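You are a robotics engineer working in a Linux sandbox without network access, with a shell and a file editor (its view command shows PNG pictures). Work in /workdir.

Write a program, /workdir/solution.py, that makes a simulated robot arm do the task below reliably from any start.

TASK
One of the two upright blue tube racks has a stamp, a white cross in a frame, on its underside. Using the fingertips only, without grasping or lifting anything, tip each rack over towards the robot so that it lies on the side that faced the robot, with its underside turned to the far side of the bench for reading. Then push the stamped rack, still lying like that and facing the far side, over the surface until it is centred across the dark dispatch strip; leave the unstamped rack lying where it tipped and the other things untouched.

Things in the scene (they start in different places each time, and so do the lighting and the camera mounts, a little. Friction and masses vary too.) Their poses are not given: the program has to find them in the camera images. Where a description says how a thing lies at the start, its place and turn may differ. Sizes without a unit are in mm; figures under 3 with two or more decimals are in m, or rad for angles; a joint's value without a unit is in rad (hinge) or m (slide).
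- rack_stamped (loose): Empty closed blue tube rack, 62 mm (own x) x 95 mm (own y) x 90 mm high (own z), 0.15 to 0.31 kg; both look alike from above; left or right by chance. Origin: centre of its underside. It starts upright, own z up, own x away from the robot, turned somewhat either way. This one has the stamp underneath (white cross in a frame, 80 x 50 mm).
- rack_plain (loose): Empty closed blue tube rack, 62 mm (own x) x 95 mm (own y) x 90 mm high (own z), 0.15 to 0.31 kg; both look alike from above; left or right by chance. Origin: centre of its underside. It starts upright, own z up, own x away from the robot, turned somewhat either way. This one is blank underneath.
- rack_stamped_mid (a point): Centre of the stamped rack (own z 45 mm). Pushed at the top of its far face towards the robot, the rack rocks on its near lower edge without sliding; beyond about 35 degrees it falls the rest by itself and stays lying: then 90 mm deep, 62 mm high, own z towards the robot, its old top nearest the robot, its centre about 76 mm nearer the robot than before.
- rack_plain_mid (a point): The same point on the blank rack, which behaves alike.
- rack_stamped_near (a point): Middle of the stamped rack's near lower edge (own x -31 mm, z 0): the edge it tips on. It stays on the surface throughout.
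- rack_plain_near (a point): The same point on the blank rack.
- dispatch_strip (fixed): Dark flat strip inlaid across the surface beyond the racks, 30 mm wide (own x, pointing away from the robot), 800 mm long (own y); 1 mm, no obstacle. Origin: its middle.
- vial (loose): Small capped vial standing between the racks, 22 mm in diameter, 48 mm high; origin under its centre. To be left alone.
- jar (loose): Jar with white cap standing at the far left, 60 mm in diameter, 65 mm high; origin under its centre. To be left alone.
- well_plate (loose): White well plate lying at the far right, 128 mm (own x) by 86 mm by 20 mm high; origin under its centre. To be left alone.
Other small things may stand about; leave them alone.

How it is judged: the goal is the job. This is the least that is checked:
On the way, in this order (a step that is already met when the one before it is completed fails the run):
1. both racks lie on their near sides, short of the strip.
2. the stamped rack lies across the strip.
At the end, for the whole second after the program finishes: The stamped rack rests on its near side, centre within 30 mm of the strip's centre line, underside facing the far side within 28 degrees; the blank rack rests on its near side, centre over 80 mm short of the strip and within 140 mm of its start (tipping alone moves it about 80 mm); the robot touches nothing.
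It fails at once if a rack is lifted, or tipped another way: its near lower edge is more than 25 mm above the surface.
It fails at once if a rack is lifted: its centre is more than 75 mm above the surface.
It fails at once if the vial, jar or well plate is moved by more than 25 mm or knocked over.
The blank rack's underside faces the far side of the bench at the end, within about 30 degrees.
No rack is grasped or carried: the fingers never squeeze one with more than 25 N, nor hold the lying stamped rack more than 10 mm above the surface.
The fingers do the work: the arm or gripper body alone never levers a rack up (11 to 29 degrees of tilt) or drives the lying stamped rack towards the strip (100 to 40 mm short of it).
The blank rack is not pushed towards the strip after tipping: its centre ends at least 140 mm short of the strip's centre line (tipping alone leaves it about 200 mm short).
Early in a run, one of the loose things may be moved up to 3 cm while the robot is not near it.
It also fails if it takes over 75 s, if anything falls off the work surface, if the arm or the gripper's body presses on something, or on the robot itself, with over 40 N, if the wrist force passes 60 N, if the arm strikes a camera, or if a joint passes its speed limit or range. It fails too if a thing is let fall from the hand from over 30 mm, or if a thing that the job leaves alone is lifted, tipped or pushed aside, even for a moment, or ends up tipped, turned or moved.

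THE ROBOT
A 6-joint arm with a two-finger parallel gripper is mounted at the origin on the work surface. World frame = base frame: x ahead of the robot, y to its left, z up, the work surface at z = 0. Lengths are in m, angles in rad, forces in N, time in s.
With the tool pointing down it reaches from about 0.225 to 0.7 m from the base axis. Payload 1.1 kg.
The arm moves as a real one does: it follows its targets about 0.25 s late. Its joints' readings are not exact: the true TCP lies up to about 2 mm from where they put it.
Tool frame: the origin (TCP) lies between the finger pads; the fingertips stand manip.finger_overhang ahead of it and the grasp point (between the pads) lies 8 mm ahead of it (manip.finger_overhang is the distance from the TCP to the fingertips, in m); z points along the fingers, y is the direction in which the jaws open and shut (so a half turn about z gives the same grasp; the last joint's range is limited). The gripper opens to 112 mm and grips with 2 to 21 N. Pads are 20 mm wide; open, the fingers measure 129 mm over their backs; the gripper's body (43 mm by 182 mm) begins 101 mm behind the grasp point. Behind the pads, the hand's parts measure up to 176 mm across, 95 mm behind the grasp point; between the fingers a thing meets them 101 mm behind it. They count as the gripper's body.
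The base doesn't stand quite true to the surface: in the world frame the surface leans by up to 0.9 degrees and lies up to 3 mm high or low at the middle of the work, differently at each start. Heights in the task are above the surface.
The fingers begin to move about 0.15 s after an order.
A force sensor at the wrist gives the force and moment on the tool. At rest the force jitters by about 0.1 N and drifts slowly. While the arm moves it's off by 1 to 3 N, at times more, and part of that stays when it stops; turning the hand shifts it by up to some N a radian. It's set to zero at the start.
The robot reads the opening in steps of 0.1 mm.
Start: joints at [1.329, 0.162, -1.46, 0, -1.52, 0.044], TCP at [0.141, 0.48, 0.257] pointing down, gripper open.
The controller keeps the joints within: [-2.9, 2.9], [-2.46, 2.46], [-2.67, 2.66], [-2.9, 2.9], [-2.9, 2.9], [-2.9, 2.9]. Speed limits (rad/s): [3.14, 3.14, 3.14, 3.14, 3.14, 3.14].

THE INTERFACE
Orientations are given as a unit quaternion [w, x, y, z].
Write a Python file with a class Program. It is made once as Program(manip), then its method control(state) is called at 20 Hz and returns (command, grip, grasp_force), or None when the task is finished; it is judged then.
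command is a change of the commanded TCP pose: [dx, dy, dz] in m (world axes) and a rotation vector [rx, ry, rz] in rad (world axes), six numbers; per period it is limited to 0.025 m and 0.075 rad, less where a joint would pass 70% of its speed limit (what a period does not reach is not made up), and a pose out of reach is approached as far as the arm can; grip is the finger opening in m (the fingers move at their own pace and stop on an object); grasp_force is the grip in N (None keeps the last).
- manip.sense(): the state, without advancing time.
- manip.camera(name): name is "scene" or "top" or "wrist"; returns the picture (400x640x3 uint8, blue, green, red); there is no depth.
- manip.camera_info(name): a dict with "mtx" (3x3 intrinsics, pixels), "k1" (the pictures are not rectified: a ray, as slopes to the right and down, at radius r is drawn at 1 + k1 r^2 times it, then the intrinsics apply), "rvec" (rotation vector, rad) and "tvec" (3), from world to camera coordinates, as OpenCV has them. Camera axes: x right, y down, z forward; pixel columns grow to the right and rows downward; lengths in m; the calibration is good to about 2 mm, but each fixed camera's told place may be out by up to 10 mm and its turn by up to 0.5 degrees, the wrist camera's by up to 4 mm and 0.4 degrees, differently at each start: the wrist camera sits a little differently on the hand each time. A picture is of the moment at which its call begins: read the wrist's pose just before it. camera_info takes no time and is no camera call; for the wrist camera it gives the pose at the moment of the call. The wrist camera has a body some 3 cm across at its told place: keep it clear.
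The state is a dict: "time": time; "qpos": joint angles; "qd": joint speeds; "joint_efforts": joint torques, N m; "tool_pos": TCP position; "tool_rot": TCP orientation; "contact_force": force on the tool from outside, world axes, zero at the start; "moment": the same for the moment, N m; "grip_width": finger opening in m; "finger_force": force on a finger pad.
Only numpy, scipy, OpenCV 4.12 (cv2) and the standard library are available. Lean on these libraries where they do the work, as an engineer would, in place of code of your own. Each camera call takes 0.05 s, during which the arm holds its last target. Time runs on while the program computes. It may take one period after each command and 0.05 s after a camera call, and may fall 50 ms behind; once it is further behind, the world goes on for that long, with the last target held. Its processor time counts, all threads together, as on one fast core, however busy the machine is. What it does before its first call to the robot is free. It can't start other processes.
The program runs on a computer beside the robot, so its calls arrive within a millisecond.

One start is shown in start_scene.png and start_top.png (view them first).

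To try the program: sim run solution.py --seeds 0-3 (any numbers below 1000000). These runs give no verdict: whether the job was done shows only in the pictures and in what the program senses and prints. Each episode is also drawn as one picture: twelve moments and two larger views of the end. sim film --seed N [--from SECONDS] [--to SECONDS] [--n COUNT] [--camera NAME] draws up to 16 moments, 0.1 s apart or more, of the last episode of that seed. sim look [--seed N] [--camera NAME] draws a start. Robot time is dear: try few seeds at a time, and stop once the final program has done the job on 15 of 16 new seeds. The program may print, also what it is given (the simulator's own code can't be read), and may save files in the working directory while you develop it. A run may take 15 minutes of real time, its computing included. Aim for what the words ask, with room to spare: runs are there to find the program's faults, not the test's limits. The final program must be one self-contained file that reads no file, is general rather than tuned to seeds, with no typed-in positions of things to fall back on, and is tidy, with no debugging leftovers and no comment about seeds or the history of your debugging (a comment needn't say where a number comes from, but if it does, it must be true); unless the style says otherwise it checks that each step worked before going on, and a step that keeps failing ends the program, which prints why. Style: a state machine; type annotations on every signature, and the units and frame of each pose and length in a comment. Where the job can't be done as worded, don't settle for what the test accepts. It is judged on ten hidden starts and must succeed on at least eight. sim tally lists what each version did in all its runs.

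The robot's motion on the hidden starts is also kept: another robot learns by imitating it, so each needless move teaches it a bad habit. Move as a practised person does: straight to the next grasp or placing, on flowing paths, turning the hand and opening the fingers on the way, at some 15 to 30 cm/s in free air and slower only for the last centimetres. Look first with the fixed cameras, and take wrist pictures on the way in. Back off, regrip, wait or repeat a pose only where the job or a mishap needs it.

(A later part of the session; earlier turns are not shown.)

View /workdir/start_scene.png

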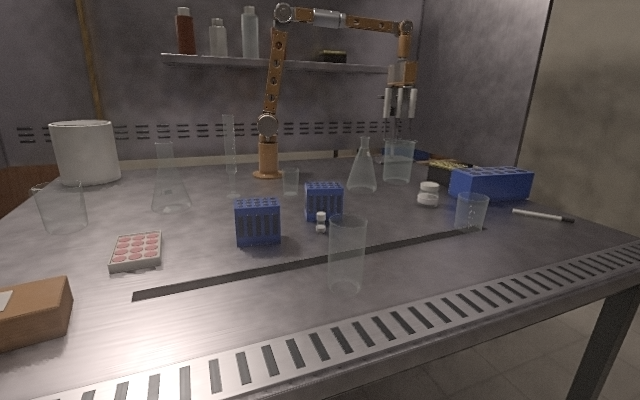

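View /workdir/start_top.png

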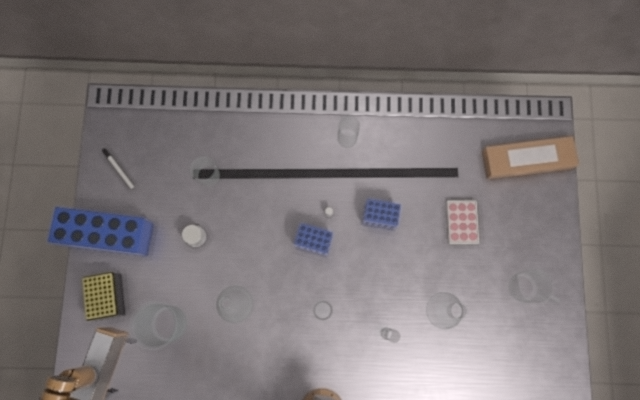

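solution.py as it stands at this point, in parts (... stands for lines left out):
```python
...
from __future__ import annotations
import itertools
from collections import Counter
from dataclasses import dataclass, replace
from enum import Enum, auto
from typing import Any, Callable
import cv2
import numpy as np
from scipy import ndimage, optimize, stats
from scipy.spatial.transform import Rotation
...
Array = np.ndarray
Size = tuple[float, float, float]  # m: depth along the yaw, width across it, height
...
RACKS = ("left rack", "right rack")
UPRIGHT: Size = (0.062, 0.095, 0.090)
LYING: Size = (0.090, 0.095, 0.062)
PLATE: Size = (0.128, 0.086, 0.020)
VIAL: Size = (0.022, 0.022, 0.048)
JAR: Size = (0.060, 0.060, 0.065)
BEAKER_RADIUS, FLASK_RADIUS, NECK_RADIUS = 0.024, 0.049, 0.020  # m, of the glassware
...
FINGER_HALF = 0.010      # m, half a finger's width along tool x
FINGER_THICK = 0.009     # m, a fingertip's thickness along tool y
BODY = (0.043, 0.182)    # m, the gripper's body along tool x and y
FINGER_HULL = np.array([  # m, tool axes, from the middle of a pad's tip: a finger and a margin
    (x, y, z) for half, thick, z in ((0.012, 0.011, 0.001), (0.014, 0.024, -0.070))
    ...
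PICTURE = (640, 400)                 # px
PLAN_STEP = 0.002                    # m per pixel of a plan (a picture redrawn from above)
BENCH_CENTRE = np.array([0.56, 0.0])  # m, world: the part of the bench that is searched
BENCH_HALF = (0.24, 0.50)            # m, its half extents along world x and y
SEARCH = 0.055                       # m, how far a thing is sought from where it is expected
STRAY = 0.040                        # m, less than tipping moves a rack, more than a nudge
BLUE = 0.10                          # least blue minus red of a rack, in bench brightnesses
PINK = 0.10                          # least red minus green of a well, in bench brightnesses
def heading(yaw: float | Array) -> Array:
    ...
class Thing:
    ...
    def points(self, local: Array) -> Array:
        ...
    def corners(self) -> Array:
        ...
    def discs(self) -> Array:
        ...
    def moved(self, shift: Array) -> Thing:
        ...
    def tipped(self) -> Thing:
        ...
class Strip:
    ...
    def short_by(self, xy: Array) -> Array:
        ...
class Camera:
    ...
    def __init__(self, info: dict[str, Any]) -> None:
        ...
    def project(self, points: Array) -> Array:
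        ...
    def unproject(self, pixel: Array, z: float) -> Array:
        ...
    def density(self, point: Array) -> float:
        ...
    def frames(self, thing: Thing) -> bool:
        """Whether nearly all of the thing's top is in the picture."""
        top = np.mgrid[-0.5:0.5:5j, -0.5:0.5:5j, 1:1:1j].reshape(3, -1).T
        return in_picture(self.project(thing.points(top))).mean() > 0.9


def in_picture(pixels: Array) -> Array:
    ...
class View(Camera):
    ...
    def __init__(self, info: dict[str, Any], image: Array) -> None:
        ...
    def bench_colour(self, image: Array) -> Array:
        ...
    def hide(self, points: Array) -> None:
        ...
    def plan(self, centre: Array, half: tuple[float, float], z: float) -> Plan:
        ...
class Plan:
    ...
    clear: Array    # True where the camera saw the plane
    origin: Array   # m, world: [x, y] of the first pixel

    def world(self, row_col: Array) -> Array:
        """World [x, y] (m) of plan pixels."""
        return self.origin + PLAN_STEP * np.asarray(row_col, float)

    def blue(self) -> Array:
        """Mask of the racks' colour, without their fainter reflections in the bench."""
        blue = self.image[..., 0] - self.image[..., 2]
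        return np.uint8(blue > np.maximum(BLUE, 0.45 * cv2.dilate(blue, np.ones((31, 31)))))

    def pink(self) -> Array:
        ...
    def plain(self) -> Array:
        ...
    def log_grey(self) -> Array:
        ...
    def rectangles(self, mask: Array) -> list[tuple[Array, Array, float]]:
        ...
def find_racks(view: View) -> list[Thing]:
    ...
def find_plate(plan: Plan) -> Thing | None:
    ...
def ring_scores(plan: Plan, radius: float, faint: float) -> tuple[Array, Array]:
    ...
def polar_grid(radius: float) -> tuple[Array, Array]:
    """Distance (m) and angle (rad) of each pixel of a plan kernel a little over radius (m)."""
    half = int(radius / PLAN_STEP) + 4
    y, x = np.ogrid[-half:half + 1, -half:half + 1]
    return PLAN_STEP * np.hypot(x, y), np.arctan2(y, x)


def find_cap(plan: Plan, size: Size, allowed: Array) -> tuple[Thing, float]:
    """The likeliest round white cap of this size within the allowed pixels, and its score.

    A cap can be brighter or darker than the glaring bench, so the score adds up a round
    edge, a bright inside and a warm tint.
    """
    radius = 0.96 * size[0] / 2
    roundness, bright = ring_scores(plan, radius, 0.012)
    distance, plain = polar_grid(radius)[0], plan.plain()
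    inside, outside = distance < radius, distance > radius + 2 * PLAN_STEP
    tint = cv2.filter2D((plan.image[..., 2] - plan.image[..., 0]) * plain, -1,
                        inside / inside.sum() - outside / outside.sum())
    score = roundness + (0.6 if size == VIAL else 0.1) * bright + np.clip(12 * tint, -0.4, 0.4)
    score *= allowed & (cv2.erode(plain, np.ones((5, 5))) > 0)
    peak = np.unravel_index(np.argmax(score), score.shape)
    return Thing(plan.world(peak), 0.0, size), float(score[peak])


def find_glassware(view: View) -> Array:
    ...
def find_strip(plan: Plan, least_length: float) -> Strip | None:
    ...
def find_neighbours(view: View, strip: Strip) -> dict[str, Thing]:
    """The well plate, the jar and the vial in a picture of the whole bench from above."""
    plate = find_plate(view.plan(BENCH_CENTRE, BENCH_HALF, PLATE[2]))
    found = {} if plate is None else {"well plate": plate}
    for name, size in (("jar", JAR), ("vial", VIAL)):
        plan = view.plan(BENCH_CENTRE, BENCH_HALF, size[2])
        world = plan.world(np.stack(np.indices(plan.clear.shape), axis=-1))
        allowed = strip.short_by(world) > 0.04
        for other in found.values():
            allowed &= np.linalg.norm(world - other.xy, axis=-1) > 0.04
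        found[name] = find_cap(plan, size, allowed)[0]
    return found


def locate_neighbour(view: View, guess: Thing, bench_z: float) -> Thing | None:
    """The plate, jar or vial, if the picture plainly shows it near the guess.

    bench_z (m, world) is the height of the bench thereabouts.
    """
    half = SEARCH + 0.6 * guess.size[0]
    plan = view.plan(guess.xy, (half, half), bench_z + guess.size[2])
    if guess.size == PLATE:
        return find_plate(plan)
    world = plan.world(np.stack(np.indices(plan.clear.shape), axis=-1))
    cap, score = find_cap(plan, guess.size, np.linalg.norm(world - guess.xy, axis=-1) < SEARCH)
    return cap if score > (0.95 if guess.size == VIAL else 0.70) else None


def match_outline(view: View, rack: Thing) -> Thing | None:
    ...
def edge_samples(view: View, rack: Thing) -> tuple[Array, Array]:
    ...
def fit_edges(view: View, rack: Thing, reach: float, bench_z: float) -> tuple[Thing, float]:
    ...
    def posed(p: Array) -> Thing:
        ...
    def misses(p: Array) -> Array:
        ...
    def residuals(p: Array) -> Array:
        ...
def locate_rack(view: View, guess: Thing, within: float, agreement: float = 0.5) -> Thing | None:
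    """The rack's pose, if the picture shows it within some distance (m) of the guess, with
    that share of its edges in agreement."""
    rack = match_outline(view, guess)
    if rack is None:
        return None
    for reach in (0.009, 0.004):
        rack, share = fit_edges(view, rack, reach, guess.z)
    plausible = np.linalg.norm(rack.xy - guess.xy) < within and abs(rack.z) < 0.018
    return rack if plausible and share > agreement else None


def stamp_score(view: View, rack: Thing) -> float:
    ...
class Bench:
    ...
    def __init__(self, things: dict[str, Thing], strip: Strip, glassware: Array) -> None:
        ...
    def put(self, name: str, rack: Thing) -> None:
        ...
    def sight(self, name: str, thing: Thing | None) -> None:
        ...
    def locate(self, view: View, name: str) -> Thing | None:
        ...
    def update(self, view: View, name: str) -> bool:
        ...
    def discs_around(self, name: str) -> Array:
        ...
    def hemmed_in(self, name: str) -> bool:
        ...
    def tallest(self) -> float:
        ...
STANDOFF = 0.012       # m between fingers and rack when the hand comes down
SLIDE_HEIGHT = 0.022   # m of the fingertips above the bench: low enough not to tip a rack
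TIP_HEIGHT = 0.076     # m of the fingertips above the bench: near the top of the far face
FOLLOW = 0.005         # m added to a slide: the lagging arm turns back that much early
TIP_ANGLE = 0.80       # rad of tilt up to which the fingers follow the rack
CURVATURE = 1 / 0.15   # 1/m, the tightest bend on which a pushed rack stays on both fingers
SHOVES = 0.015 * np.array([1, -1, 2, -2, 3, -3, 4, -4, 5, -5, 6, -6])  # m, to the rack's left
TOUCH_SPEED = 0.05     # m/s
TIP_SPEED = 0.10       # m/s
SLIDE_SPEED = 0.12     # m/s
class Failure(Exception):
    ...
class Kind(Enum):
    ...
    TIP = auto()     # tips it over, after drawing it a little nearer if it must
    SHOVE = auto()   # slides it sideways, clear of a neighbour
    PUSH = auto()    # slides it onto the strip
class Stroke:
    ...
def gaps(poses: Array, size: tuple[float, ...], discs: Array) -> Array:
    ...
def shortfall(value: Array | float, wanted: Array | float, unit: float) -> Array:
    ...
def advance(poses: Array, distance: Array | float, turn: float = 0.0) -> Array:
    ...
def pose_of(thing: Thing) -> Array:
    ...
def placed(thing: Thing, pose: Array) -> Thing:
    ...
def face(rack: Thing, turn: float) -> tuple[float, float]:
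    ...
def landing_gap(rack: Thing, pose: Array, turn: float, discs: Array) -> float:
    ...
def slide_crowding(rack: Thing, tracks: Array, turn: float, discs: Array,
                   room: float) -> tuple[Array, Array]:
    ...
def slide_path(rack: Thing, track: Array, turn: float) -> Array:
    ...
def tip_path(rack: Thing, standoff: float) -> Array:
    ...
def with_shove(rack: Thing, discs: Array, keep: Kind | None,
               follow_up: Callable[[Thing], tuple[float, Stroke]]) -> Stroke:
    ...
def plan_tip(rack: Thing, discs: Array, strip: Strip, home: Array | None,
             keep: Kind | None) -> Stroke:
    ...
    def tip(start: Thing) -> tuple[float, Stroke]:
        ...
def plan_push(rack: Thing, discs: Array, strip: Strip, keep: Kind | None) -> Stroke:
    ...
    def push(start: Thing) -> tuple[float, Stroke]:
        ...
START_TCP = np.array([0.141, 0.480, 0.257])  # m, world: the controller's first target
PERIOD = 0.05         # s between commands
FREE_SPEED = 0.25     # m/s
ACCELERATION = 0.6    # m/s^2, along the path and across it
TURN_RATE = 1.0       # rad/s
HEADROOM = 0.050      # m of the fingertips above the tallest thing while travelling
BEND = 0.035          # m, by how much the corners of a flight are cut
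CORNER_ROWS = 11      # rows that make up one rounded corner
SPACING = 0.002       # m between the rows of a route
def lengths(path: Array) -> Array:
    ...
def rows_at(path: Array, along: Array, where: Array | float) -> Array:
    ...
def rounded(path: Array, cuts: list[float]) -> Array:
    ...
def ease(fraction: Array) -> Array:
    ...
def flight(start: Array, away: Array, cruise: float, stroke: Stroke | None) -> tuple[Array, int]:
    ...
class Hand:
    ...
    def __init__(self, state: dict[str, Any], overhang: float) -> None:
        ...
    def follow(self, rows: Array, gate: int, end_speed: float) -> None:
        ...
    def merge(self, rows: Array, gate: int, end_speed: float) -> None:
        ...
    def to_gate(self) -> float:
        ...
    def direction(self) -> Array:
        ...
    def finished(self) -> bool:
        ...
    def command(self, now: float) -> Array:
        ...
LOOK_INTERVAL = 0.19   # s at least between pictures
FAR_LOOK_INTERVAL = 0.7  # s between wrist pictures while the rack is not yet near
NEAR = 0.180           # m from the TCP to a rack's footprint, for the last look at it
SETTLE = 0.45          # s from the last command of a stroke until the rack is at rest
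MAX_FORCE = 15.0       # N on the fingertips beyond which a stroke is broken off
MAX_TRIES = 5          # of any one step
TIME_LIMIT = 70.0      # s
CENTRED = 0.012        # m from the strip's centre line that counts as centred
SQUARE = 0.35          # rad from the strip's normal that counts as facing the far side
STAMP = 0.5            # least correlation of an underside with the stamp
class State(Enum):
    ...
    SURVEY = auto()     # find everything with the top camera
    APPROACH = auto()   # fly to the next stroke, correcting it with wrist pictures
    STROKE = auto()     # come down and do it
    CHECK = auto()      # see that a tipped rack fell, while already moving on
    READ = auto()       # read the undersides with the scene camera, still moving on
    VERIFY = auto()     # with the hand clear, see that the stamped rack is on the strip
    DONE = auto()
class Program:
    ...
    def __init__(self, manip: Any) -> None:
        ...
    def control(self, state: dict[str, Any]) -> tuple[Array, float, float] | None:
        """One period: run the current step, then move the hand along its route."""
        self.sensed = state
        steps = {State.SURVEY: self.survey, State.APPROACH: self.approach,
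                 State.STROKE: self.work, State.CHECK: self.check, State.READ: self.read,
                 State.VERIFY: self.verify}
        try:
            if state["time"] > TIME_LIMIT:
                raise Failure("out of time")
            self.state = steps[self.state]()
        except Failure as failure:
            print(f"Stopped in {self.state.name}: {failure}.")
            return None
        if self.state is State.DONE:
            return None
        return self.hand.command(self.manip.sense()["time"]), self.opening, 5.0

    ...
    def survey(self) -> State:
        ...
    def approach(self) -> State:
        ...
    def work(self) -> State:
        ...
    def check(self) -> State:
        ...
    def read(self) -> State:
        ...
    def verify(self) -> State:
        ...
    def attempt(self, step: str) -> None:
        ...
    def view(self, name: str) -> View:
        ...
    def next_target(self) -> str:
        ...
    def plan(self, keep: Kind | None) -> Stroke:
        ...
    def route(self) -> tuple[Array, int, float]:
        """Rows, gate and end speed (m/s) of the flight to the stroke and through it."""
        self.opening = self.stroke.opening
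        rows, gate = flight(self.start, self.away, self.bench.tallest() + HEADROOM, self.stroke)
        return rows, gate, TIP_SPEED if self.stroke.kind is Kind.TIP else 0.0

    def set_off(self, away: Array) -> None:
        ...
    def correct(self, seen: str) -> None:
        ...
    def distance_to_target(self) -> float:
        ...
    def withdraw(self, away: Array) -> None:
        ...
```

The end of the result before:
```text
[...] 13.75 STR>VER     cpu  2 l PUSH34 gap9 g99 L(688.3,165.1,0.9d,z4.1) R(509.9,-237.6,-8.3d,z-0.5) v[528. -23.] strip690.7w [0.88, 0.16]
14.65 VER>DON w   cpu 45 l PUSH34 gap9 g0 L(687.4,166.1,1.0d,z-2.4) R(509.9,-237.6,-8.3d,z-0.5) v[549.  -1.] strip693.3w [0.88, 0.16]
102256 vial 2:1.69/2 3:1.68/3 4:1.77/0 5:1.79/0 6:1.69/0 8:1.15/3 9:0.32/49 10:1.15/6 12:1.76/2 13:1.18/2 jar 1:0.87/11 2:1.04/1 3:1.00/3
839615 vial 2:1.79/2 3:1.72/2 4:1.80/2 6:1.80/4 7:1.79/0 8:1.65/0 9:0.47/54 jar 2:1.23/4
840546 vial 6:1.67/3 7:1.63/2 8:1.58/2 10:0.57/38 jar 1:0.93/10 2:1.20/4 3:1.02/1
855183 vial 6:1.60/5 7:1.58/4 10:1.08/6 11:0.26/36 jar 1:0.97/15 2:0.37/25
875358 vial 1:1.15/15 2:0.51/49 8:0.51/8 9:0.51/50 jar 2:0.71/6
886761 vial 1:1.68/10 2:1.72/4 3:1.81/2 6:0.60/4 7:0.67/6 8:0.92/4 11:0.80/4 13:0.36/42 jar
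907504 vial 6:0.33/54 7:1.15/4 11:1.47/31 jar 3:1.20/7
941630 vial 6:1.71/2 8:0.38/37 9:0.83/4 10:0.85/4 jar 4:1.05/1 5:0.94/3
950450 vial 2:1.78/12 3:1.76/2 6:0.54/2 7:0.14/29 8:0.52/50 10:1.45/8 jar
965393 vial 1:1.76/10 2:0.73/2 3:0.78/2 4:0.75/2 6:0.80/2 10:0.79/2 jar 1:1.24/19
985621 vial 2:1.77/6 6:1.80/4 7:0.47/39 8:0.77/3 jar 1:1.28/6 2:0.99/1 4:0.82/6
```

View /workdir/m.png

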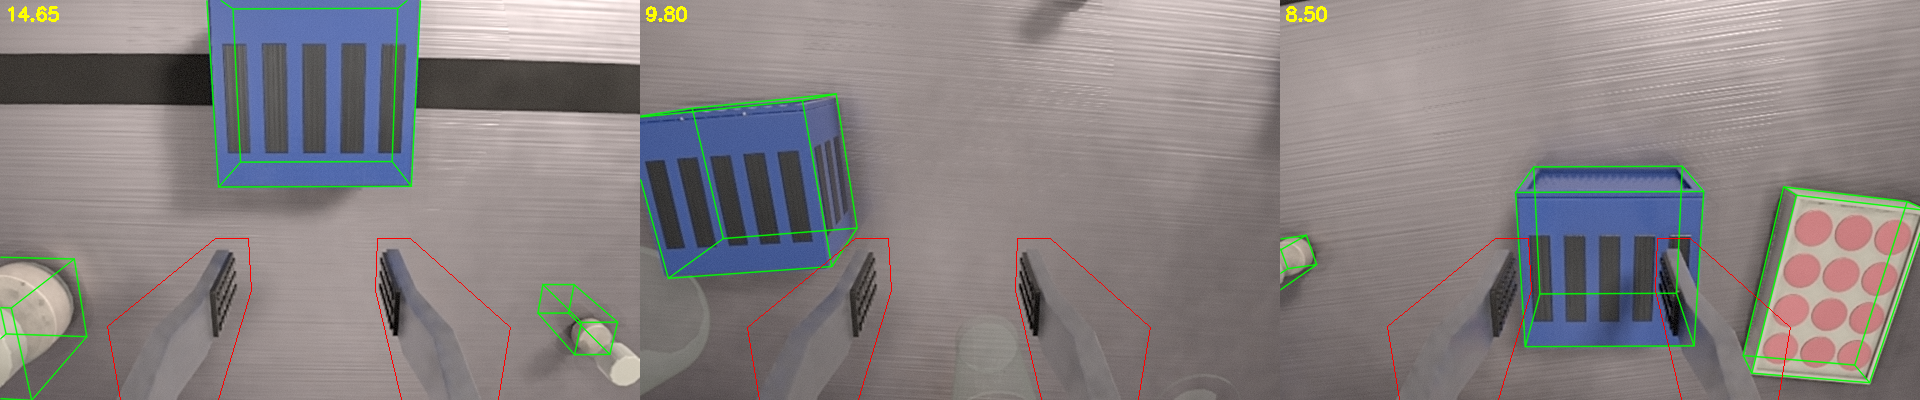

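```bash
cd /workdir; python3 - <<'E'
s=open('solution.py').read()
def rep(a,b):
    global s
    assert a in s,a
    s=s.replace(a,b)
rep('''        """Whether nearly all of the thing's top is in the picture."""
        top = np.mgrid[-0.5:0.5:5j, -0.5:0.5:5j, 1:1:1j].reshape(3, -1).T
        return in_picture(self.project(thing.points(top))).mean() > 0.9
''','''        """Whether the full width and most of the depth of the thing's top are in the picture."""
        top = np.array(list(itertools.product((-0.35, 0.35), (-0.5, 0.5), (1.0,))))
        return bool(in_picture(self.project(thing.points(top))).all())
''')
rep('''    world = plan.world(np.stack(np.indices(plan.clear.shape), axis=-1))
    cap, score = find_cap(plan, guess.size, np.linalg.norm(world - guess.xy, axis=-1) < SEARCH)
''','''    if np.linalg.norm(guess.xy - view.eye[:2]) > 0.7 * (view.eye[2] - guess.size[2]):
        return None  # seen at such a slant, the white contents can pass for the cap
    distance = np.linalg.norm(plan.places() - guess.xy, axis=-1) / SEARCH
    cap, score = find_cap(plan, guess.size, (distance < 1) * (1 - 0.3 * distance))
''')
rep('''        world = plan.world(np.stack(np.indices(plan.clear.shape), axis=-1))
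''','''        world = plan.places()
''')
rep('''    def blue(self) -> Array:''','''    def places(self) -> Array:
        """World [x, y] (m) of every pixel."""
        return self.world(np.stack(np.indices(self.clear.shape), axis=-1))

    def blue(self) -> Array:''')
rep("size: Size, allowed: Array)","size: Size, prior: Array)")
rep("of this size within the allowed pixels, and its score.","of this size, given a prior weight per pixel, and its score.")
rep("score *= allowed & (cv2","score *= prior * (cv2")
rep("abs(rack.z) < 0.018","abs(rack.z) < 0.020")
rep("        self.opening = self.stroke.opening\n","")
rep('''        return self.hand.command(''','''        fingertips = state["tool_pos"][2] - self.manip.finger_overhang  # m, world height
        if self.state is not State.SURVEY and fingertips > self.bench.tallest():
            self.opening = self.stroke.opening
        return self.hand.command(''')
open('solution.py','w').write(s)
E
python3 -c "import solution"; awk 'length>100{print FILENAME": "FNR}' solution.py; python3 -m pyflakes solution.py; sed -n 1,75p solution.py; sed -n '/^class Bench/,/^def lengths/p' solution.py
```

```bash
cd /workdir; sed -n '/^def lengths/,$p' solution.py
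```

```text
solution.py: 69
solution.py: 260
solution.py: 788
"""Tip two tube racks over, read their undersides, and push the stamped one onto the strip.

Unless a comment says otherwise, lengths are in m, angles in rad, times in s, and
positions in the world frame (x ahead of the robot, y to its left, z up). A yaw is a
turn about world z. A hand pose is [x, y, z, yaw]: the point midway between the two
fingertips, with the fingers pointing down and the tool's x axis at that yaw.
"""
from __future__ import annotations

import itertools
from collections import Counter
from dataclasses import dataclass, replace
from enum import Enum, auto
from typing import Any, Callable

import cv2
import numpy as np
from scipy import ndimage, optimize, stats
from scipy.spatial.transform import Rotation

cv2.setNumThreads(1)

Array = np.ndarray
Size = tuple[float, float, float]  # m: depth along the yaw, width across it, height

# The things.
RACKS = ("left rack", "right rack")
UPRIGHT: Size = (0.062, 0.095, 0.090)
LYING: Size = (0.090, 0.095, 0.062)
PLATE: Size = (0.128, 0.086, 0.020)
VIAL: Size = (0.022, 0.022, 0.048)
JAR: Size = (0.060, 0.060, 0.065)
BEAKER_RADIUS, FLASK_RADIUS, NECK_RADIUS = 0.024, 0.049, 0.020  # m, of the glassware

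# The hand.
FINGER_HALF = 0.010      # m, half a finger's width along tool x
FINGER_THICK = 0.009     # m, a fingertip's thickness along tool y
BODY = (0.043, 0.182)    # m, the gripper's body along tool x and y
FINGER_HULL = np.array([  # m, tool axes, from the middle of a pad's tip: a finger and a margin
    (x, y, z) for half, thick, z in ((0.012, 0.011, 0.001), (0.014, 0.024, -0.070))
    for x in (-half, half) for y in (-0.003, thick)])

# Vision.
PICTURE = (640, 400)                 # px
PLAN_STEP = 0.002                    # m per pixel of a plan (a picture redrawn from above)
BENCH_CENTRE = np.array([0.56, 0.0])  # m, world: the part of the bench that is searched
BENCH_HALF = (0.24, 0.50)            # m, its half extents along world x and y
SEARCH = 0.055                       # m, how far a thing is sought from where it is expected
STRAY = 0.040                        # m, less than tipping moves a rack, more than a nudge
BLUE = 0.10                          # least blue minus red of a rack, in bench brightnesses
PINK = 0.10                          # least red minus green of a well, in bench brightnesses


def heading(yaw: float | Array) -> Array:
    """Horizontal unit vector(s) [x, y], world frame, at the given yaw(s)."""
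    return np.stack([np.cos(yaw), np.sin(yaw)], axis=-1)


@dataclass(frozen=True)
class Thing:
    """A box, or a cylinder if its depth and width are equal, standing on the bench."""

    xy: Array         # m, world: centre of the footprint
    yaw: float        # rad, world: direction of the depth
    size: Size
    z: float = 0.0    # m, world: height of the bench under it

    def points(self, local: Array) -> Array:
        """World points (m) of points given in fractions of the size, from the footprint's centre."""
        own = local * self.size
        flat = own[:, :1] * heading(self.yaw) + own[:, 1:2] * heading(self.yaw + np.pi / 2)
        return np.column_stack([self.xy + flat, self.z + own[:, 2]])

    def corners(self) -> Array:
        """The eight corners, m, world."""
class Bench:
    """Where everything is: the top camera's survey, improved by each wrist picture.

    What the wrist has not seen keeps its surveyed place, shifted by the median difference
    between the two cameras, which one thing moved since the survey does not spoil.
    """

    def __init__(self, things: dict[str, Thing], strip: Strip, glassware: Array) -> None:
        self.things, self.strip = dict(things), strip
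        self.surveyed, self.surveyed_strip = things, strip
        self.untouched = set(things)         # names of the things no stroke has moved
        self.glassware = glassware           # discs (m, world), as surveyed
        self.offsets: dict[str, Array] = {}  # m, world: wrist sighting minus survey
        self.offset = np.zeros(2)            # m, world: their median
        self.strip_seen = False

    def put(self, name: str, rack: Thing) -> None:
        """Note where a stroke has left a rack."""
        self.things[name] = rack
        self.untouched.discard(name)

    def sight(self, name: str, thing: Thing | None) -> None:
        """Note a wrist sighting, if there was one."""
        if thing is not None:
            self.things[name] = thing
            if name in self.untouched:
                self.offsets[name] = thing.xy - self.surveyed[name].xy

    def locate(self, view: View, name: str) -> Thing | None:
        """The named rack in a wrist picture, if it is about where and how it should be."""
        return locate_rack(view, self.things[name], STRAY if name in self.offsets else 1.2 * SEARCH)

    def update(self, view: View, name: str) -> bool:
        """Take in a wrist picture of the named rack; False if it does not show it."""
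        rack = self.locate(view, name)
        if rack is None:
            return False
        self.sight(name, rack)
        view.hide(rack.corners())
        for other, thing in self.things.items():
            if other in RACKS and other != name:
                if view.frames(thing):
                    self.sight(other, self.locate(view, other))
                view.hide(self.things[other].corners())
            elif other not in RACKS and view.frames(thing):
                self.sight(other, locate_neighbour(view, thing, rack.z))
        self.offset = np.median(list(self.offsets.values()), axis=0)
        for other in self.untouched - self.offsets.keys():
            self.things[other] = replace(self.surveyed[other].moved(self.offset), z=rack.z)
        ahead = rack.xy + self.strip.short_by(rack.xy) * heading(self.strip.yaw)
        strip = find_strip(view.plan(ahead, (0.07, 0.20), rack.z), 0.10)
        if strip is not None and abs(strip.yaw - self.strip.yaw) < 0.05:
            self.strip, self.strip_seen = replace(self.strip, xy=strip.xy), True
        elif not self.strip_seen:
            self.strip = replace(self.strip, xy=self.surveyed_strip.xy + self.offset)
        return True

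    def discs_around(self, name: str) -> Array:
        """What stands near the named thing's lane, as discs [x, y, radius, tall] (m, world)."""
        others = [thing.discs() for other, thing in self.things.items() if other != name]
        discs = np.vstack([*others, self.glassware + [*self.offset, 0, 0]])
        return discs[np.abs(discs[:, 1] - self.things[name].xy[1]) - discs[:, 2] < 0.20]

    def hemmed_in(self, name: str) -> bool:
        """Whether the other rack stands where the fingers must come down to tip this one."""
        rack, other = (self.things[key] for key in sorted(RACKS, key=name.__ne__))
        return landing_gap(rack, pose_of(rack), np.pi, other.discs()) < 0.008

    def tallest(self) -> float:
        """World height (m) of the tallest thing's top."""
        return max(thing.z + thing.size[2] for thing in self.things.values())


# -------------------------------------------------------------------------- planning

STANDOFF = 0.012       # m between fingers and rack when the hand comes down
SLIDE_HEIGHT = 0.022   # m of the fingertips above the bench: low enough not to tip a rack
TIP_HEIGHT = 0.076     # m of the fingertips above the bench: near the top of the far face
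FOLLOW = 0.005         # m added to a slide: the lagging arm turns back that much early
TIP_ANGLE = 0.80       # rad of tilt up to which the fingers follow the rack
CURVATURE = 1 / 0.15   # 1/m, the tightest bend on which a pushed rack stays on both fingers
SHOVES = 0.015 * np.array([1, -1, 2, -2, 3, -3, 4, -4, 5, -5, 6, -6])  # m, to the rack's left
TOUCH_SPEED = 0.05     # m/s
TIP_SPEED = 0.10       # m/s
SLIDE_SPEED = 0.12     # m/s


class Failure(Exception):
    """The job cannot go on; the message says why."""


class Kind(Enum):
    """What a stroke of the fingertips does to a rack."""

    TIP = auto()     # tips it over, after drawing it a little nearer if it must
    SHOVE = auto()   # slides it sideways, clear of a neighbour
    PUSH = auto()    # slides it onto the strip


@dataclass(frozen=True)
class Stroke:
    """One unbroken piece of fingertip work."""

    kind: Kind
    path: Array      # rows of hand pose (m, rad, world) and speed limit (m/s)
    opening: float   # m between the pads
    away: Array      # world unit [x, y] along which the fingers leave
    outcome: Thing   # where the rack should be afterwards
    gap: float       # m, the least room to any neighbour on the way


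def gaps(poses: Array, size: tuple[float, ...], discs: Array) -> Array:
    """Least gap (m) between the discs and a rectangle at each [x, y, yaw] (m, rad, world)."""
    dx, dy = discs[:, 0] - poses[..., :1], discs[:, 1] - poses[..., 1:2]
    cos, sin = np.cos(poses[..., 2:3]), np.sin(poses[..., 2:3])
    along = np.abs(dx * cos + dy * sin) - size[0] / 2
    across = np.abs(dy * cos - dx * sin) - size[1] / 2
    outside = np.hypot(np.maximum(along, 0), np.maximum(across, 0))
    inside = np.minimum(np.maximum(along, across), 0)
    return (outside + inside - discs[:, 2]).min(axis=-1, initial=1.0)


def shortfall(value: Array | float, wanted: Array | float, unit: float) -> Array:
    """Cost of a value below the wanted one: 1, the price of an extra stroke, at one unit."""
    return (np.maximum(wanted - value, 0) / unit) ** 2


def advance(poses: Array, distance: Array | float, turn: float = 0.0) -> Array:
    """Poses [x, y, yaw] (m, rad, world) moved by a distance (m) at an angle (rad) to their yaw."""
    step = np.asarray(distance)[..., None] * heading(poses[..., 2] + turn)
    return poses + np.concatenate([step, np.zeros_like(step[..., :1])], axis=-1)


def pose_of(thing: Thing) -> Array:
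    """[x, y, yaw] (m, rad, world) of a thing."""
    return np.append(thing.xy, thing.yaw)


def placed(thing: Thing, pose: Array) -> Thing:
    """The thing put at [x, y, yaw] (m, rad, world)."""
    return replace(thing, xy=pose[:2], yaw=float(pose[2]))


def face(rack: Thing, turn: float) -> tuple[float, float]:
    """For a push at an angle (rad) to the rack's yaw: how far behind the rack's centre the
    hand is when it touches, and the opening that suits that face (both m)."""
    depth, width = rack.size[1::-1] if abs(np.sin(turn)) > 0.5 else rack.size[:2]
    return depth / 2 + FINGER_HALF, width - 0.035


def landing_gap(rack: Thing, pose: Array, turn: float, discs: Array) -> float:
    """Room (m) around the hand as it comes down to push the rack at pose along turn."""
    behind, opening = face(rack, turn)
    hand = advance(pose, -behind - STANDOFF, turn) + [0, 0, turn]
    fingers = 2 * FINGER_HALF, opening + 3 * FINGER_THICK
    return float(min(gaps(hand, fingers, discs), gaps(hand, BODY, discs[discs[:, 3] > 0])))


def slide_crowding(rack: Thing, tracks: Array, turn: float, discs: Array,
                   room: float) -> tuple[Array, Array]:
    """Cost of, and least gap (m) in, sliding the rack along each track of [x, y, yaw] (m, rad,
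    world). It should keep room (m) from the discs, or gain it if it starts with less."""
    gap = gaps(tracks, rack.size, discs)
    landing = landing_gap(rack, pose_of(rack), turn, discs)
    run = np.linalg.norm(tracks[..., :2] - rack.xy, axis=-1)
    wanted = np.minimum(room, gap[..., :1] + 0.08 * run)
    cost = shortfall(gap, wanted, 0.007).max(axis=-1) + shortfall(landing, 0.012, 0.006)
    return cost, np.minimum(gap[..., 1:].min(axis=-1), landing)


def slide_path(rack: Thing, track: Array, turn: float) -> Array:
    """Stroke rows that take the rack along a track of [x, y, yaw] (m, rad, world), pushing
    at an angle (rad) to its yaw."""
    hand = advance(track, -face(rack, turn)[0], turn)
    hand = np.vstack([advance(hand[0], -STANDOFF, turn), hand, advance(hand[-1], FOLLOW, turn)])
    wrist_turn = 0.0 if turn == np.pi else turn
    speed = np.where(np.arange(len(hand)) < 2, TOUCH_SPEED, SLIDE_SPEED)
    height = np.full(len(hand), rack.z + SLIDE_HEIGHT)
    return np.column_stack([hand[:, :2], height, hand[:, 2] + wrist_turn, speed])


def tip_path(rack: Thing, standoff: float) -> Array:
    """Stroke rows that follow a point of the far face on its arc about the near lower edge,
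    starting standoff (m) clear of the face."""
    tilt = np.linspace(0, TIP_ANGLE, 16)
    along = UPRIGHT[0] * np.cos(tilt) - TIP_HEIGHT * np.sin(tilt) - UPRIGHT[0] / 2 + FINGER_HALF
    height = UPRIGHT[0] * np.sin(tilt) + TIP_HEIGHT * np.cos(tilt)
    along, height = np.append(along[0] + standoff, along), np.append(height[0], height)
    speed = np.where(np.arange(len(along)) < 2, TOUCH_SPEED, TIP_SPEED)
    return np.column_stack([rack.xy + along[:, None] * heading(rack.yaw), rack.z + height,
                            np.full(len(along), rack.yaw), speed])


def with_shove(rack: Thing, discs: Array, keep: Kind | None,
               follow_up: Callable[[Thing], tuple[float, Stroke]]) -> Stroke:
    """The next stroke of the cheapest plan: follow_up's, or a sideways shove ahead of it.

    follow_up gives the cost and the stroke for a rack at some place. The kind of stroke
    that the hand is already heading for (keep) is slightly preferred.
    """
    best_cost, best = follow_up(rack)
    pose = pose_of(rack)
    for shift in SHOVES:
        cost = {Kind.SHOVE: 0.6, None: 1.0}.get(keep, 1.4) + 10 * abs(shift)
        if cost >= best_cost:
            break
        turn = np.copysign(np.pi / 2, shift)
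        track = advance(pose, np.linspace(0, abs(shift), 7), turn)
        crowding, gap = slide_crowding(rack, track, turn, discs, 0.014)
        if cost + crowding >= best_cost:
            continue
        outcome = placed(rack, track[-1])
        cost += crowding + follow_up(outcome)[0]
        if cost < best_cost:
            best_cost, best = cost, Stroke(
                Kind.SHOVE, slide_path(rack, track, turn), face(rack, turn)[1],
                -heading(rack.yaw + turn), outcome, gap)
    return best


def plan_tip(rack: Thing, discs: Array, strip: Strip, home: Array | None,
             keep: Kind | None) -> Stroke:
    """Tip the rack so that it falls clear of the discs.

    A rack that may be the blank one has a home, its start (m, world): as it stays where it
    falls, it must also land near that, well short of the strip, and facing the far side.
    """

    def tip(start: Thing) -> tuple[float, Stroke]:
        draws, bends = np.array([(0.0, 0.0), *itertools.product(
            np.arange(0.015, 0.056, 0.005), CURVATURE * np.linspace(-1, 1, 5))]).T
        run = draws[:, None] * np.linspace(0, 1, 7)
        tracks = advance(pose_of(start) + (run * bends[:, None] / 2)[..., None] * [0, 0, 1], -run)
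        tracks[..., 2] = start.yaw + run * bends[:, None]
        lying = advance(tracks[:, -1], -(UPRIGHT[0] + LYING[0]) / 2)
        crowding, draw_gap = slide_crowding(start, tracks, np.pi, discs, 0.014)
        gap = gaps(lying, LYING, discs)
        cost = (shortfall(gap, 0.014, 0.006)
                + (draws > 0) * (0.8 + crowding + 8 * draws + 0.02 * np.abs(bends)))
        gap[1:] = np.minimum(gap, draw_gap)[1:]
        if home is not None:
            cost += (shortfall(strip.short_by(lying[:, :2]), 0.156, 0.007)
                     + shortfall(-np.abs(lying[:, 2]), -0.33, 0.10)
                     + shortfall(-np.linalg.norm(lying[:, :2] - home, axis=1), -0.120, 0.007))
        choice = int(np.argmin(cost))
        drawn = placed(start, tracks[choice, -1])
        path = tip_path(drawn, STANDOFF)
        if choice > 0:
            draw, path = slide_path(start, tracks[choice], np.pi), tip_path(drawn, STANDOFF / 2)
            eased = np.concatenate([path[0, :2], draw[-1, 2:] + [0.006, 0, 0]])
            rising = path[0] + [0, 0, -0.015, 0, SLIDE_SPEED - TOUCH_SPEED]
            path = np.vstack([draw, eased, rising, path])
        return cost[choice], Stroke(Kind.TIP, path, face(start, np.pi)[1], -heading(drawn.yaw),
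                                    drawn.tipped(), gap[choice])

    return with_shove(rack, discs, keep, tip)


def plan_push(rack: Thing, discs: Array, strip: Strip, keep: Kind | None) -> Stroke:
    """Steer the lying rack past the discs until it is centred on the strip and square to it."""

    def push(start: Thing) -> tuple[float, Stroke]:
        aims, run_in = np.array(list(itertools.product(
            strip.yaw + np.linspace(-0.48, 0.48, 13), (0.03, 0.07, 0.13)))).T
        poses = [np.tile(pose_of(start), (len(aims), 1))]
        for _ in range(int(1.2 * strip.short_by(start.xy) / 0.012) + 2):
            left = strip.short_by(poses[-1][:, :2])
            step = np.clip(left, 0, 0.012)
            wanted = np.where(left > run_in, aims, strip.yaw) - poses[-1][:, 2]
            half_turn = np.clip(wanted, -CURVATURE * step, CURVATURE * step)[:, None] * [0, 0, 0.5]
            poses.append(advance(poses[-1] + half_turn, step) + half_turn)
        tracks = np.stack(poses, axis=1)
        crowding, gap = slide_crowding(start, tracks, 0.0, discs, 0.020)
        cost = (crowding + ((tracks[:, -1, 2] - strip.yaw) / 0.25) ** 2
                + 0.3 * np.abs(np.diff(tracks[..., 2])).sum(axis=1)
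                + 2 * np.abs(tracks[:, -1, 1] - start.xy[1]))
        choice = int(np.argmin(cost))
        track = tracks[choice]
        return cost[choice], Stroke(Kind.PUSH, slide_path(start, track, 0.0), face(start, 0.0)[1],
                                    -heading(track[-1, 2]), placed(start, track[-1]), gap[choice])

    return with_shove(rack, discs, keep, push)


# ---------------------------------------------------------------------------- motion

START_TCP = np.array([0.141, 0.480, 0.257])  # m, world: the controller's first target
PERIOD = 0.05         # s between commands
FREE_SPEED = 0.25     # m/s
ACCELERATION = 0.6    # m/s^2, along the path and across it
TURN_RATE = 1.0       # rad/s
HEADROOM = 0.050      # m of the fingertips above the tallest thing while travelling
BEND = 0.035          # m, by how much the corners of a flight are cut
CORNER_ROWS = 11      # rows that make up one rounded corner
SPACING = 0.002       # m between the rows of a route


def lengths(path: Array) -> Array:
```

```text
def lengths(path: Array) -> Array:
    """Distance (m) along a path of world points up to each of its rows."""
    return np.append(0, np.cumsum(np.linalg.norm(np.diff(path[:, :3], axis=0), axis=1)))


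def rows_at(path: Array, along: Array, where: Array | float) -> Array:
    """A path's rows interpolated at distances (m) along it."""
    return np.stack([np.interp(where, along, column) for column in path.T], axis=-1)


def rounded(path: Array, cuts: list[float]) -> Array:
    """A path with each inner corner replaced by a parabola that starts cuts[i] (m) before it."""
    rows, t = [path[:1]], np.linspace(0, 1, CORNER_ROWS)[:, None]
    for before, corner, after, cut in zip(path, path[1:], path[2:], cuts):
        ends = [corner + (end - corner) * min(0.5, cut / (np.linalg.norm((end - corner)[:3]) + 1e-9))
                for end in (before, after)]
        rows.append((1 - t) ** 2 * ends[0] + 2 * t * (1 - t) * corner + t**2 * ends[1])
    return np.vstack([*rows, path[-1:]])


def ease(fraction: Array) -> Array:
    """A smooth step from 0 to 1."""
    fraction = np.clip(fraction, 0, 1)
    return fraction**2 * (3 - 2 * fraction)


def flight(start: Array, away: Array, cruise: float, stroke: Stroke | None) -> tuple[Array, int]:
    """A route from a hand pose off along away, up to world height cruise (m), over to the
    stroke and through it, as rows of hand pose and speed limit (m/s).

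    Also returns the gate: the last row at which the fingertips are still above everything.
    """
    corners = [start[:3]]
    if np.any(away):
        corners.append(start[:3] + np.append(0.020 * away, 0.006))
    if corners[-1][2] < cruise - HEADROOM + 0.010:
        corners.append(np.append(corners[-1][:2], cruise))
    work, yaw = np.empty((0, 5)), start[3]
    if stroke is not None:
        work, yaw = stroke.path, stroke.path[0, 3]
        above = np.append(work[0, :2], cruise)
        back, surplus = corners[-1][:2] - above[:2], corners[-1][2] - cruise
        span = np.linalg.norm(back)
        if surplus > HEADROOM and span > 2 * (surplus + BEND):
            # Stay high over whatever stands on the way, and only then glide down.
            corners.append(above + np.append(back / span * (surplus + BEND), surplus))
            corners.append(above + np.append(back / span * BEND, 0.0))
        elif surplus < -0.015 and span > 2 * BEND:
            corners.append(above + np.append(back / span * (span - BEND), 0.0))
        corners.append(above)
    air = np.column_stack([corners, np.tile([yaw, FREE_SPEED], (len(corners), 1))])
    cuts = [BEND] * (len(air) - 1) + [0.008] * len(work)
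    rows = rounded(np.vstack([air, work]), cuts)
    along = lengths(rows)
    gate_at = along[min(CORNER_ROWS * (len(air) - 1), len(rows) - 1)]
    where = np.linspace(0, along[-1], int(along[-1] / SPACING) + 3)
    rows = rows_at(rows, along, where)
    risen_at = where[np.argmax(rows[:, 2] > cruise - HEADROOM)]
    rows[:, 3] += (start[3] - yaw) * (1 - ease((where - risen_at) / (gate_at - risen_at + 1e-6)))
    return rows, min(int(np.searchsorted(where, gate_at)), len(rows) - 1)


class Hand:
    """Follows a route with bounded speed and acceleration, and turns that into commands."""

    def __init__(self, state: dict[str, Any], overhang: float) -> None:
        tool_x = Rotation.from_quat(state["tool_rot"], scalar_first=True).apply([1, 0, 0])
        # Hand pose (m, rad, world) last commanded.
        self.pose = np.append(START_TCP - [0, 0, overhang], np.arctan2(tool_x[1], tool_x[0]))
        self.speed = 0.0            # m/s
        self.clock = state["time"]  # s
        self.cleared = False        # whether the hand may pass the gate
        self.follow(np.tile(np.append(self.pose, 0.0), (2, 1)), 1, 0.0)

    def follow(self, rows: Array, gate: int, end_speed: float) -> None:
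        """Start on these rows of hand pose and speed limit, to end at end_speed (m/s)."""
        self.rows, self.along, self.done = rows, lengths(rows), 0.0
        self.gate = self.along[gate]  # m along the route
        step = np.gradient(self.along) + 1e-9
        tangent = np.gradient(rows[:, :3], axis=0) / step[:, None]
        curvature = np.linalg.norm(np.gradient(tangent, axis=0), axis=1) / step
        limit = np.minimum.reduce([rows[:, 4], np.sqrt(ACCELERATION / (curvature + 1e-6)),
                                   TURN_RATE * step / (np.abs(np.gradient(rows[:, 3])) + 1e-9)])
        limit[-1] = end_speed
        energy = limit**2 + 2 * ACCELERATION * self.along
        self.limit = np.sqrt(np.maximum(
            np.minimum.accumulate(energy[::-1])[::-1] - 2 * ACCELERATION * self.along, 0))

    def merge(self, rows: Array, gate: int, end_speed: float) -> None:
        """Change over to a corrected version of the route, easing onto it by the gate."""
        first = int(np.argmin(np.linalg.norm(rows[:gate, :3] - self.pose[:3], axis=1)))
        first = max(min(first, gate - 3), 0)
        rows, gate = rows[first:].copy(), gate - first
        fade = 1 - ease(np.arange(len(rows)) / gate)
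        rows[:, :4] += fade[:, None] * (self.pose - rows[0, :4])
        self.follow(rows, gate, end_speed)

    def to_gate(self) -> float:
        """Distance (m) left to the gate; negative beyond it."""
        return self.gate - self.done

    def direction(self) -> Array:
        """World [x, y] of the unit vector along which the route runs here."""
        behind, here = rows_at(self.rows[:, :2], self.along, self.done - np.array([SPACING, 0]))
        return (here - behind) / SPACING

    def finished(self) -> bool:
        """Whether the whole route has been commanded."""
        return self.done >= self.along[-1]

    def command(self, now: float) -> Array:
        """The change of TCP pose (m, rad, world) for this period."""
        elapsed, self.clock = np.clip(now - self.clock, PERIOD, 2 * PERIOD), now
        end = self.along[-1] if self.cleared else max(self.gate, self.done)
        for tick in np.full(10, elapsed / 10):
            allowed = np.interp(self.done, self.along, self.limit)
            if not self.cleared:
                allowed = min(allowed, np.sqrt(2 * ACCELERATION * (end - self.done)))
            self.speed = min(self.speed + ACCELERATION * tick, max(allowed, 0.01))
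            self.done = min(self.done + self.speed * tick, end)
        change = rows_at(self.rows[:, :4], self.along, self.done) - self.pose
        # The controller drops what the joints cannot do in one period, so never ask for that.
        radius, azimuth = np.hypot(*self.pose[:2]), np.arctan2(self.pose[1], self.pose[0])
        stride = np.interp(radius, [0.58, 0.74], [0.024, 0.012])  # m: less on a stretched elbow
        swing = change[:2] @ heading(azimuth + np.pi / 2) / radius  # rad of the base joint
        change /= max(1.0, np.linalg.norm(change[:3]) / stride, abs(change[3]) / 0.07,
                      abs(change[3] - swing) / 0.09)
        self.pose = self.pose + change
        return np.array([*change[:3], 0.0, 0.0, change[3]])


# --------------------------------------------------------------------- state machine

LOOK_INTERVAL = 0.19   # s at least between pictures
FAR_LOOK_INTERVAL = 0.7  # s between wrist pictures while the rack is not yet near
NEAR = 0.180           # m from the TCP to a rack's footprint, for the last look at it
SETTLE = 0.45          # s from the last command of a stroke until the rack is at rest
MAX_FORCE = 15.0       # N on the fingertips beyond which a stroke is broken off
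MAX_TRIES = 5          # of any one step
TIME_LIMIT = 70.0      # s
CENTRED = 0.012        # m from the strip's centre line that counts as centred
SQUARE = 0.35          # rad from the strip's normal that counts as facing the far side
STAMP = 0.5            # least correlation of an underside with the stamp


class State(Enum):
    """The steps of the job. APPROACH and STROKE come round once for every stroke."""

    SURVEY = auto()     # find everything with the top camera
    APPROACH = auto()   # fly to the next stroke, correcting it with wrist pictures
    STROKE = auto()     # come down and do it
    CHECK = auto()      # see that a tipped rack fell, while already moving on
    READ = auto()       # read the undersides with the scene camera, still moving on
    VERIFY = auto()     # with the hand clear, see that the stamped rack is on the strip
    DONE = auto()


class Program:
    """Tips both racks, reads them, and pushes the stamped one onto the strip."""

    def __init__(self, manip: Any) -> None:
        self.manip = manip
        self.state = State.SURVEY
        self.sensed: dict[str, Any] = manip.sense()
        self.hand = Hand(self.sensed, manip.finger_overhang)
        self.bench: Bench
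        self.stroke: Stroke                    # the stroke under way, or being flown to
        self.target = ""                       # the rack that it is for
        self.before: tuple[str, Thing]         # the last stroke's rack, as it was before it
        self.stamps: dict[str, float] = {}     # best stamp score of each rack that was read
        self.tries: Counter[str] = Counter()
        self.opening = self.sensed["grip_width"]  # m between the pads
        self.start = self.hand.pose            # hand pose (m, rad, world) where the flight began
        self.away = np.zeros(2)                # world direction in which it began
        self.next_look = 0.0                   # s
        self.next_far_look = 0.0               # s
        self.rest_force = np.zeros(3)          # N, world: the sensor's reading in free air

    def control(self, state: dict[str, Any]) -> tuple[Array, float, float] | None:
        """One period: run the current step, then move the hand along its route."""
        self.sensed = state
        steps = {State.SURVEY: self.survey, State.APPROACH: self.approach,
                 State.STROKE: self.work, State.CHECK: self.check, State.READ: self.read,
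                 State.VERIFY: self.verify}
        try:
            if state["time"] > TIME_LIMIT:
                raise Failure("out of time")
            self.state = steps[self.state]()
        except Failure as failure:
            print(f"Stopped in {self.state.name}: {failure}.")
            return None
        if self.state is State.DONE:
            return None
        fingertips = state["tool_pos"][2] - self.manip.finger_overhang  # m, world height
        if self.state is not State.SURVEY and fingertips > self.bench.tallest():
            self.opening = self.stroke.opening
        return self.hand.command(self.manip.sense()["time"]), self.opening, 5.0

    # The steps.

    def survey(self) -> State:
        """Find the racks, the strip and the neighbours from above."""
        self.attempt("finding both racks and the strip from above")
        view = self.view("top")
        racks = sorted(find_racks(view), key=lambda rack: -rack.xy[1])
        strip = find_strip(view.plan(BENCH_CENTRE, BENCH_HALF, 0.0), 0.3)
        if len(racks) != 2 or strip is None:
            return State.SURVEY
        things = {name: replace(rack, z=0.0) for name, rack in zip(RACKS, racks)}
        self.bench = Bench(things | find_neighbours(view, strip), strip, find_glassware(view))
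        self.set_off(np.zeros(2))
        return State.APPROACH

    def approach(self) -> State:
        """Correct the stroke with wrist pictures until the hand passes the gate."""
        if self.hand.to_gate() < 0:
            self.attempt(f"the {self.stroke.kind.name.lower()} of the {self.target}")
            self.rest_force = self.sensed["contact_force"]
            return State.STROKE
        if self.hand.cleared or self.sensed["time"] < self.next_look:
            return State.APPROACH
        distance = self.distance_to_target()
        framed = Camera(self.manip.camera_info("wrist")).frames(self.bench.things[self.target])
        if self.hand.to_gate() == 0 and distance < NEAR:
            self.attempt(f"finding the {self.target} with the wrist camera")
        elif not framed or distance > NEAR and self.sensed["time"] < self.next_far_look:
            return State.APPROACH
        self.next_far_look = self.sensed["time"] + FAR_LOOK_INTERVAL
        if self.bench.update(self.view("wrist"), self.target):
            self.correct(seen=self.target)
        return State.APPROACH

    def work(self) -> State:
        """Watch over the stroke, and move on as soon as it ends or goes wrong."""
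        blocked = np.linalg.norm(self.sensed["contact_force"] - self.rest_force) > MAX_FORCE
        if not (blocked or self.hand.finished()):
            return State.STROKE
        kind, away = self.stroke.kind, self.stroke.away
        self.before = self.target, self.bench.things[self.target]
        if blocked:
            print(f"The {kind.name.lower()} of the {self.target} met too much force.")
            self.withdraw(-self.hand.direction())
            return State.VERIFY
        self.bench.put(self.target, self.stroke.outcome)
        if kind is Kind.PUSH:
            self.withdraw(away)
            return State.VERIFY
        self.set_off(away)
        if kind is Kind.SHOVE:
            return State.APPROACH
        self.next_look = self.sensed["time"] + SETTLE
        return State.CHECK

    def check(self) -> State:
        """See that the rack fell as it should."""
        if self.sensed["time"] < self.next_look:
            return State.CHECK
        name, upright = self.before
        view = self.view("wrist")
        if self.bench.update(view, name):
            self.correct(seen=name)
            return State.READ
        if locate_rack(view, upright, STRAY) is None:
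            self.attempt(f"finding the {name} after tipping it")
            return State.CHECK
        print(f"The {name} is still upright.")
        self.bench.put(name, upright)
        self.target = name
        self.set_off(np.zeros(2))
        return State.APPROACH

    def read(self) -> State:
        """Look for the stamp on the lying racks; once both lie, just one must show it."""
        if self.sensed["time"] < self.next_look:
            return State.READ
        view = self.view("scene")
        for name in RACKS:
            if self.bench.things[name].size == LYING:
                score = stamp_score(view, self.bench.things[name])
                self.stamps[name] = max(score, self.stamps.get(name, score))
        if len(self.stamps) == 2 and sum(score > STAMP for score in self.stamps.values()) != 1:
            self.attempt("seeing the stamp on exactly one rack")
            self.hand.cleared = False
            return State.READ
        if self.next_target() != self.target:
            self.set_off(np.zeros(2))
        return State.APPROACH

    def verify(self) -> State:
        """With the hand clear, finish if the stamped rack is on the strip, or go on."""
        if not self.hand.finished() or self.sensed["time"] < self.next_look:
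            return State.VERIFY
        if not self.bench.update(self.view("wrist"), self.target):
            self.attempt(f"finding the {self.target} after moving it")
            return State.VERIFY
        rack, strip = self.bench.things[self.target], self.bench.strip
        short, skew = strip.short_by(rack.xy), rack.yaw - strip.yaw
        if short > CENTRED:
            self.set_off(np.zeros(2))
            return State.APPROACH
        if short < -2 * CENTRED or abs(skew) > SQUARE:
            raise Failure(f"the stamped rack is {-1000 * short:.0f} mm past the strip's centre "
                          f"line and turned by {np.degrees(skew):.0f} degrees")
        print(f"Done: the {self.target} has the stamp and lies {1000 * abs(short):.0f} mm from "
              f"the strip's centre line, turned by {np.degrees(skew):.0f} degrees.")
        return State.DONE

    # Helpers of the steps.

    def attempt(self, step: str) -> None:
        """Count one more try at a step, and give up on one that keeps failing."""
        self.tries[step] += 1
        if self.tries[step] > MAX_TRIES:
            raise Failure(f"{step} failed {MAX_TRIES} times")

    def view(self, name: str) -> View:
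        """A picture from the named camera; in the wrist's, the fingers are masked out."""
        state = self.manip.sense()
        view = View(self.manip.camera_info(name), self.manip.camera(name))
        self.next_look = state["time"] + LOOK_INTERVAL
        if name == "wrist":
            tool = Rotation.from_quat(state["tool_rot"], scalar_first=True)
            finger = FINGER_HULL + [0, state["grip_width"] / 2, self.manip.finger_overhang]
            for side in (1, -1):
                view.hide(state["tool_pos"] + tool.apply(finger * [1, side, 1]))
        return view

    def next_target(self) -> str:
        """The rack to work on: an upright one while there is one, then the stamped one."""
        upright = [name for name in RACKS if self.bench.things[name].size == UPRIGHT]
        if upright:
            return self.target if self.target in upright else min(upright, key=self.bench.hemmed_in)
        return max(RACKS, key=lambda name: self.stamps.get(name, STAMP))

    def plan(self, keep: Kind | None) -> Stroke:
        """The next stroke for the target rack."""
        rack, discs = self.bench.things[self.target], self.bench.discs_around(self.target)
        if rack.size == LYING:
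            return plan_push(rack, discs, self.bench.strip, keep)
        may_be_blank = all(score > STAMP for score in self.stamps.values())
        home = self.bench.surveyed[self.target].xy + self.bench.offset if may_be_blank else None
        return plan_tip(rack, discs, self.bench.strip, home, keep)

    def route(self) -> tuple[Array, int, float]:
        """Rows, gate and end speed (m/s) of the flight to the stroke and through it."""
        rows, gate = flight(self.start, self.away, self.bench.tallest() + HEADROOM, self.stroke)
        return rows, gate, TIP_SPEED if self.stroke.kind is Kind.TIP else 0.0

    def set_off(self, away: Array) -> None:
        """Plan the next stroke and start for it, leaving along away (world unit [x, y])."""
        self.target = self.next_target()
        self.stroke = self.plan(None)
        self.start, self.away = self.hand.pose, away
        self.hand.follow(*self.route())
        self.hand.cleared = False
        self.next_look = self.sensed["time"] + SETTLE

    def correct(self, seen: str) -> None:
        """Bring the flight up to date after a sighting of the named rack.

        A rack may yet be moved while the hand is far from it, so only a sighting from near
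        by opens the gate, and only if the hand has room left to make the correction.
        """
        old, self.stroke = self.stroke, self.plan(self.stroke.kind)
        change = np.linalg.norm(self.stroke.path[0, :2] - old.path[0, :2])  # m
        self.hand.cleared = (seen == self.target and self.distance_to_target() < NEAR
                             and change < 0.005 + 0.3 * self.hand.to_gate())
        if self.hand.cleared and self.stroke.gap < 0:
            raise Failure(f"the {self.target} cannot be moved without touching a neighbour")
        if change < SEARCH:
            self.hand.merge(*self.route())
        else:
            self.start, self.away = self.hand.pose, np.zeros(2)
            self.hand.follow(*self.route())

    def distance_to_target(self) -> float:
        """Distance (m) from the TCP to the centre of the target rack's footprint."""
        rack = self.bench.things[self.target]
        return float(np.linalg.norm(self.sensed["tool_pos"] - np.append(rack.xy, rack.z)))

    def withdraw(self, away: Array) -> None:
        """Back off along away (world unit [x, y]) and rise clear of everything."""
        self.hand.follow(*flight(self.hand.pose, away, self.bench.tallest() + HEADROOM, None), 0.0)
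        self.next_look = self.sensed["time"] + SETTLE
```

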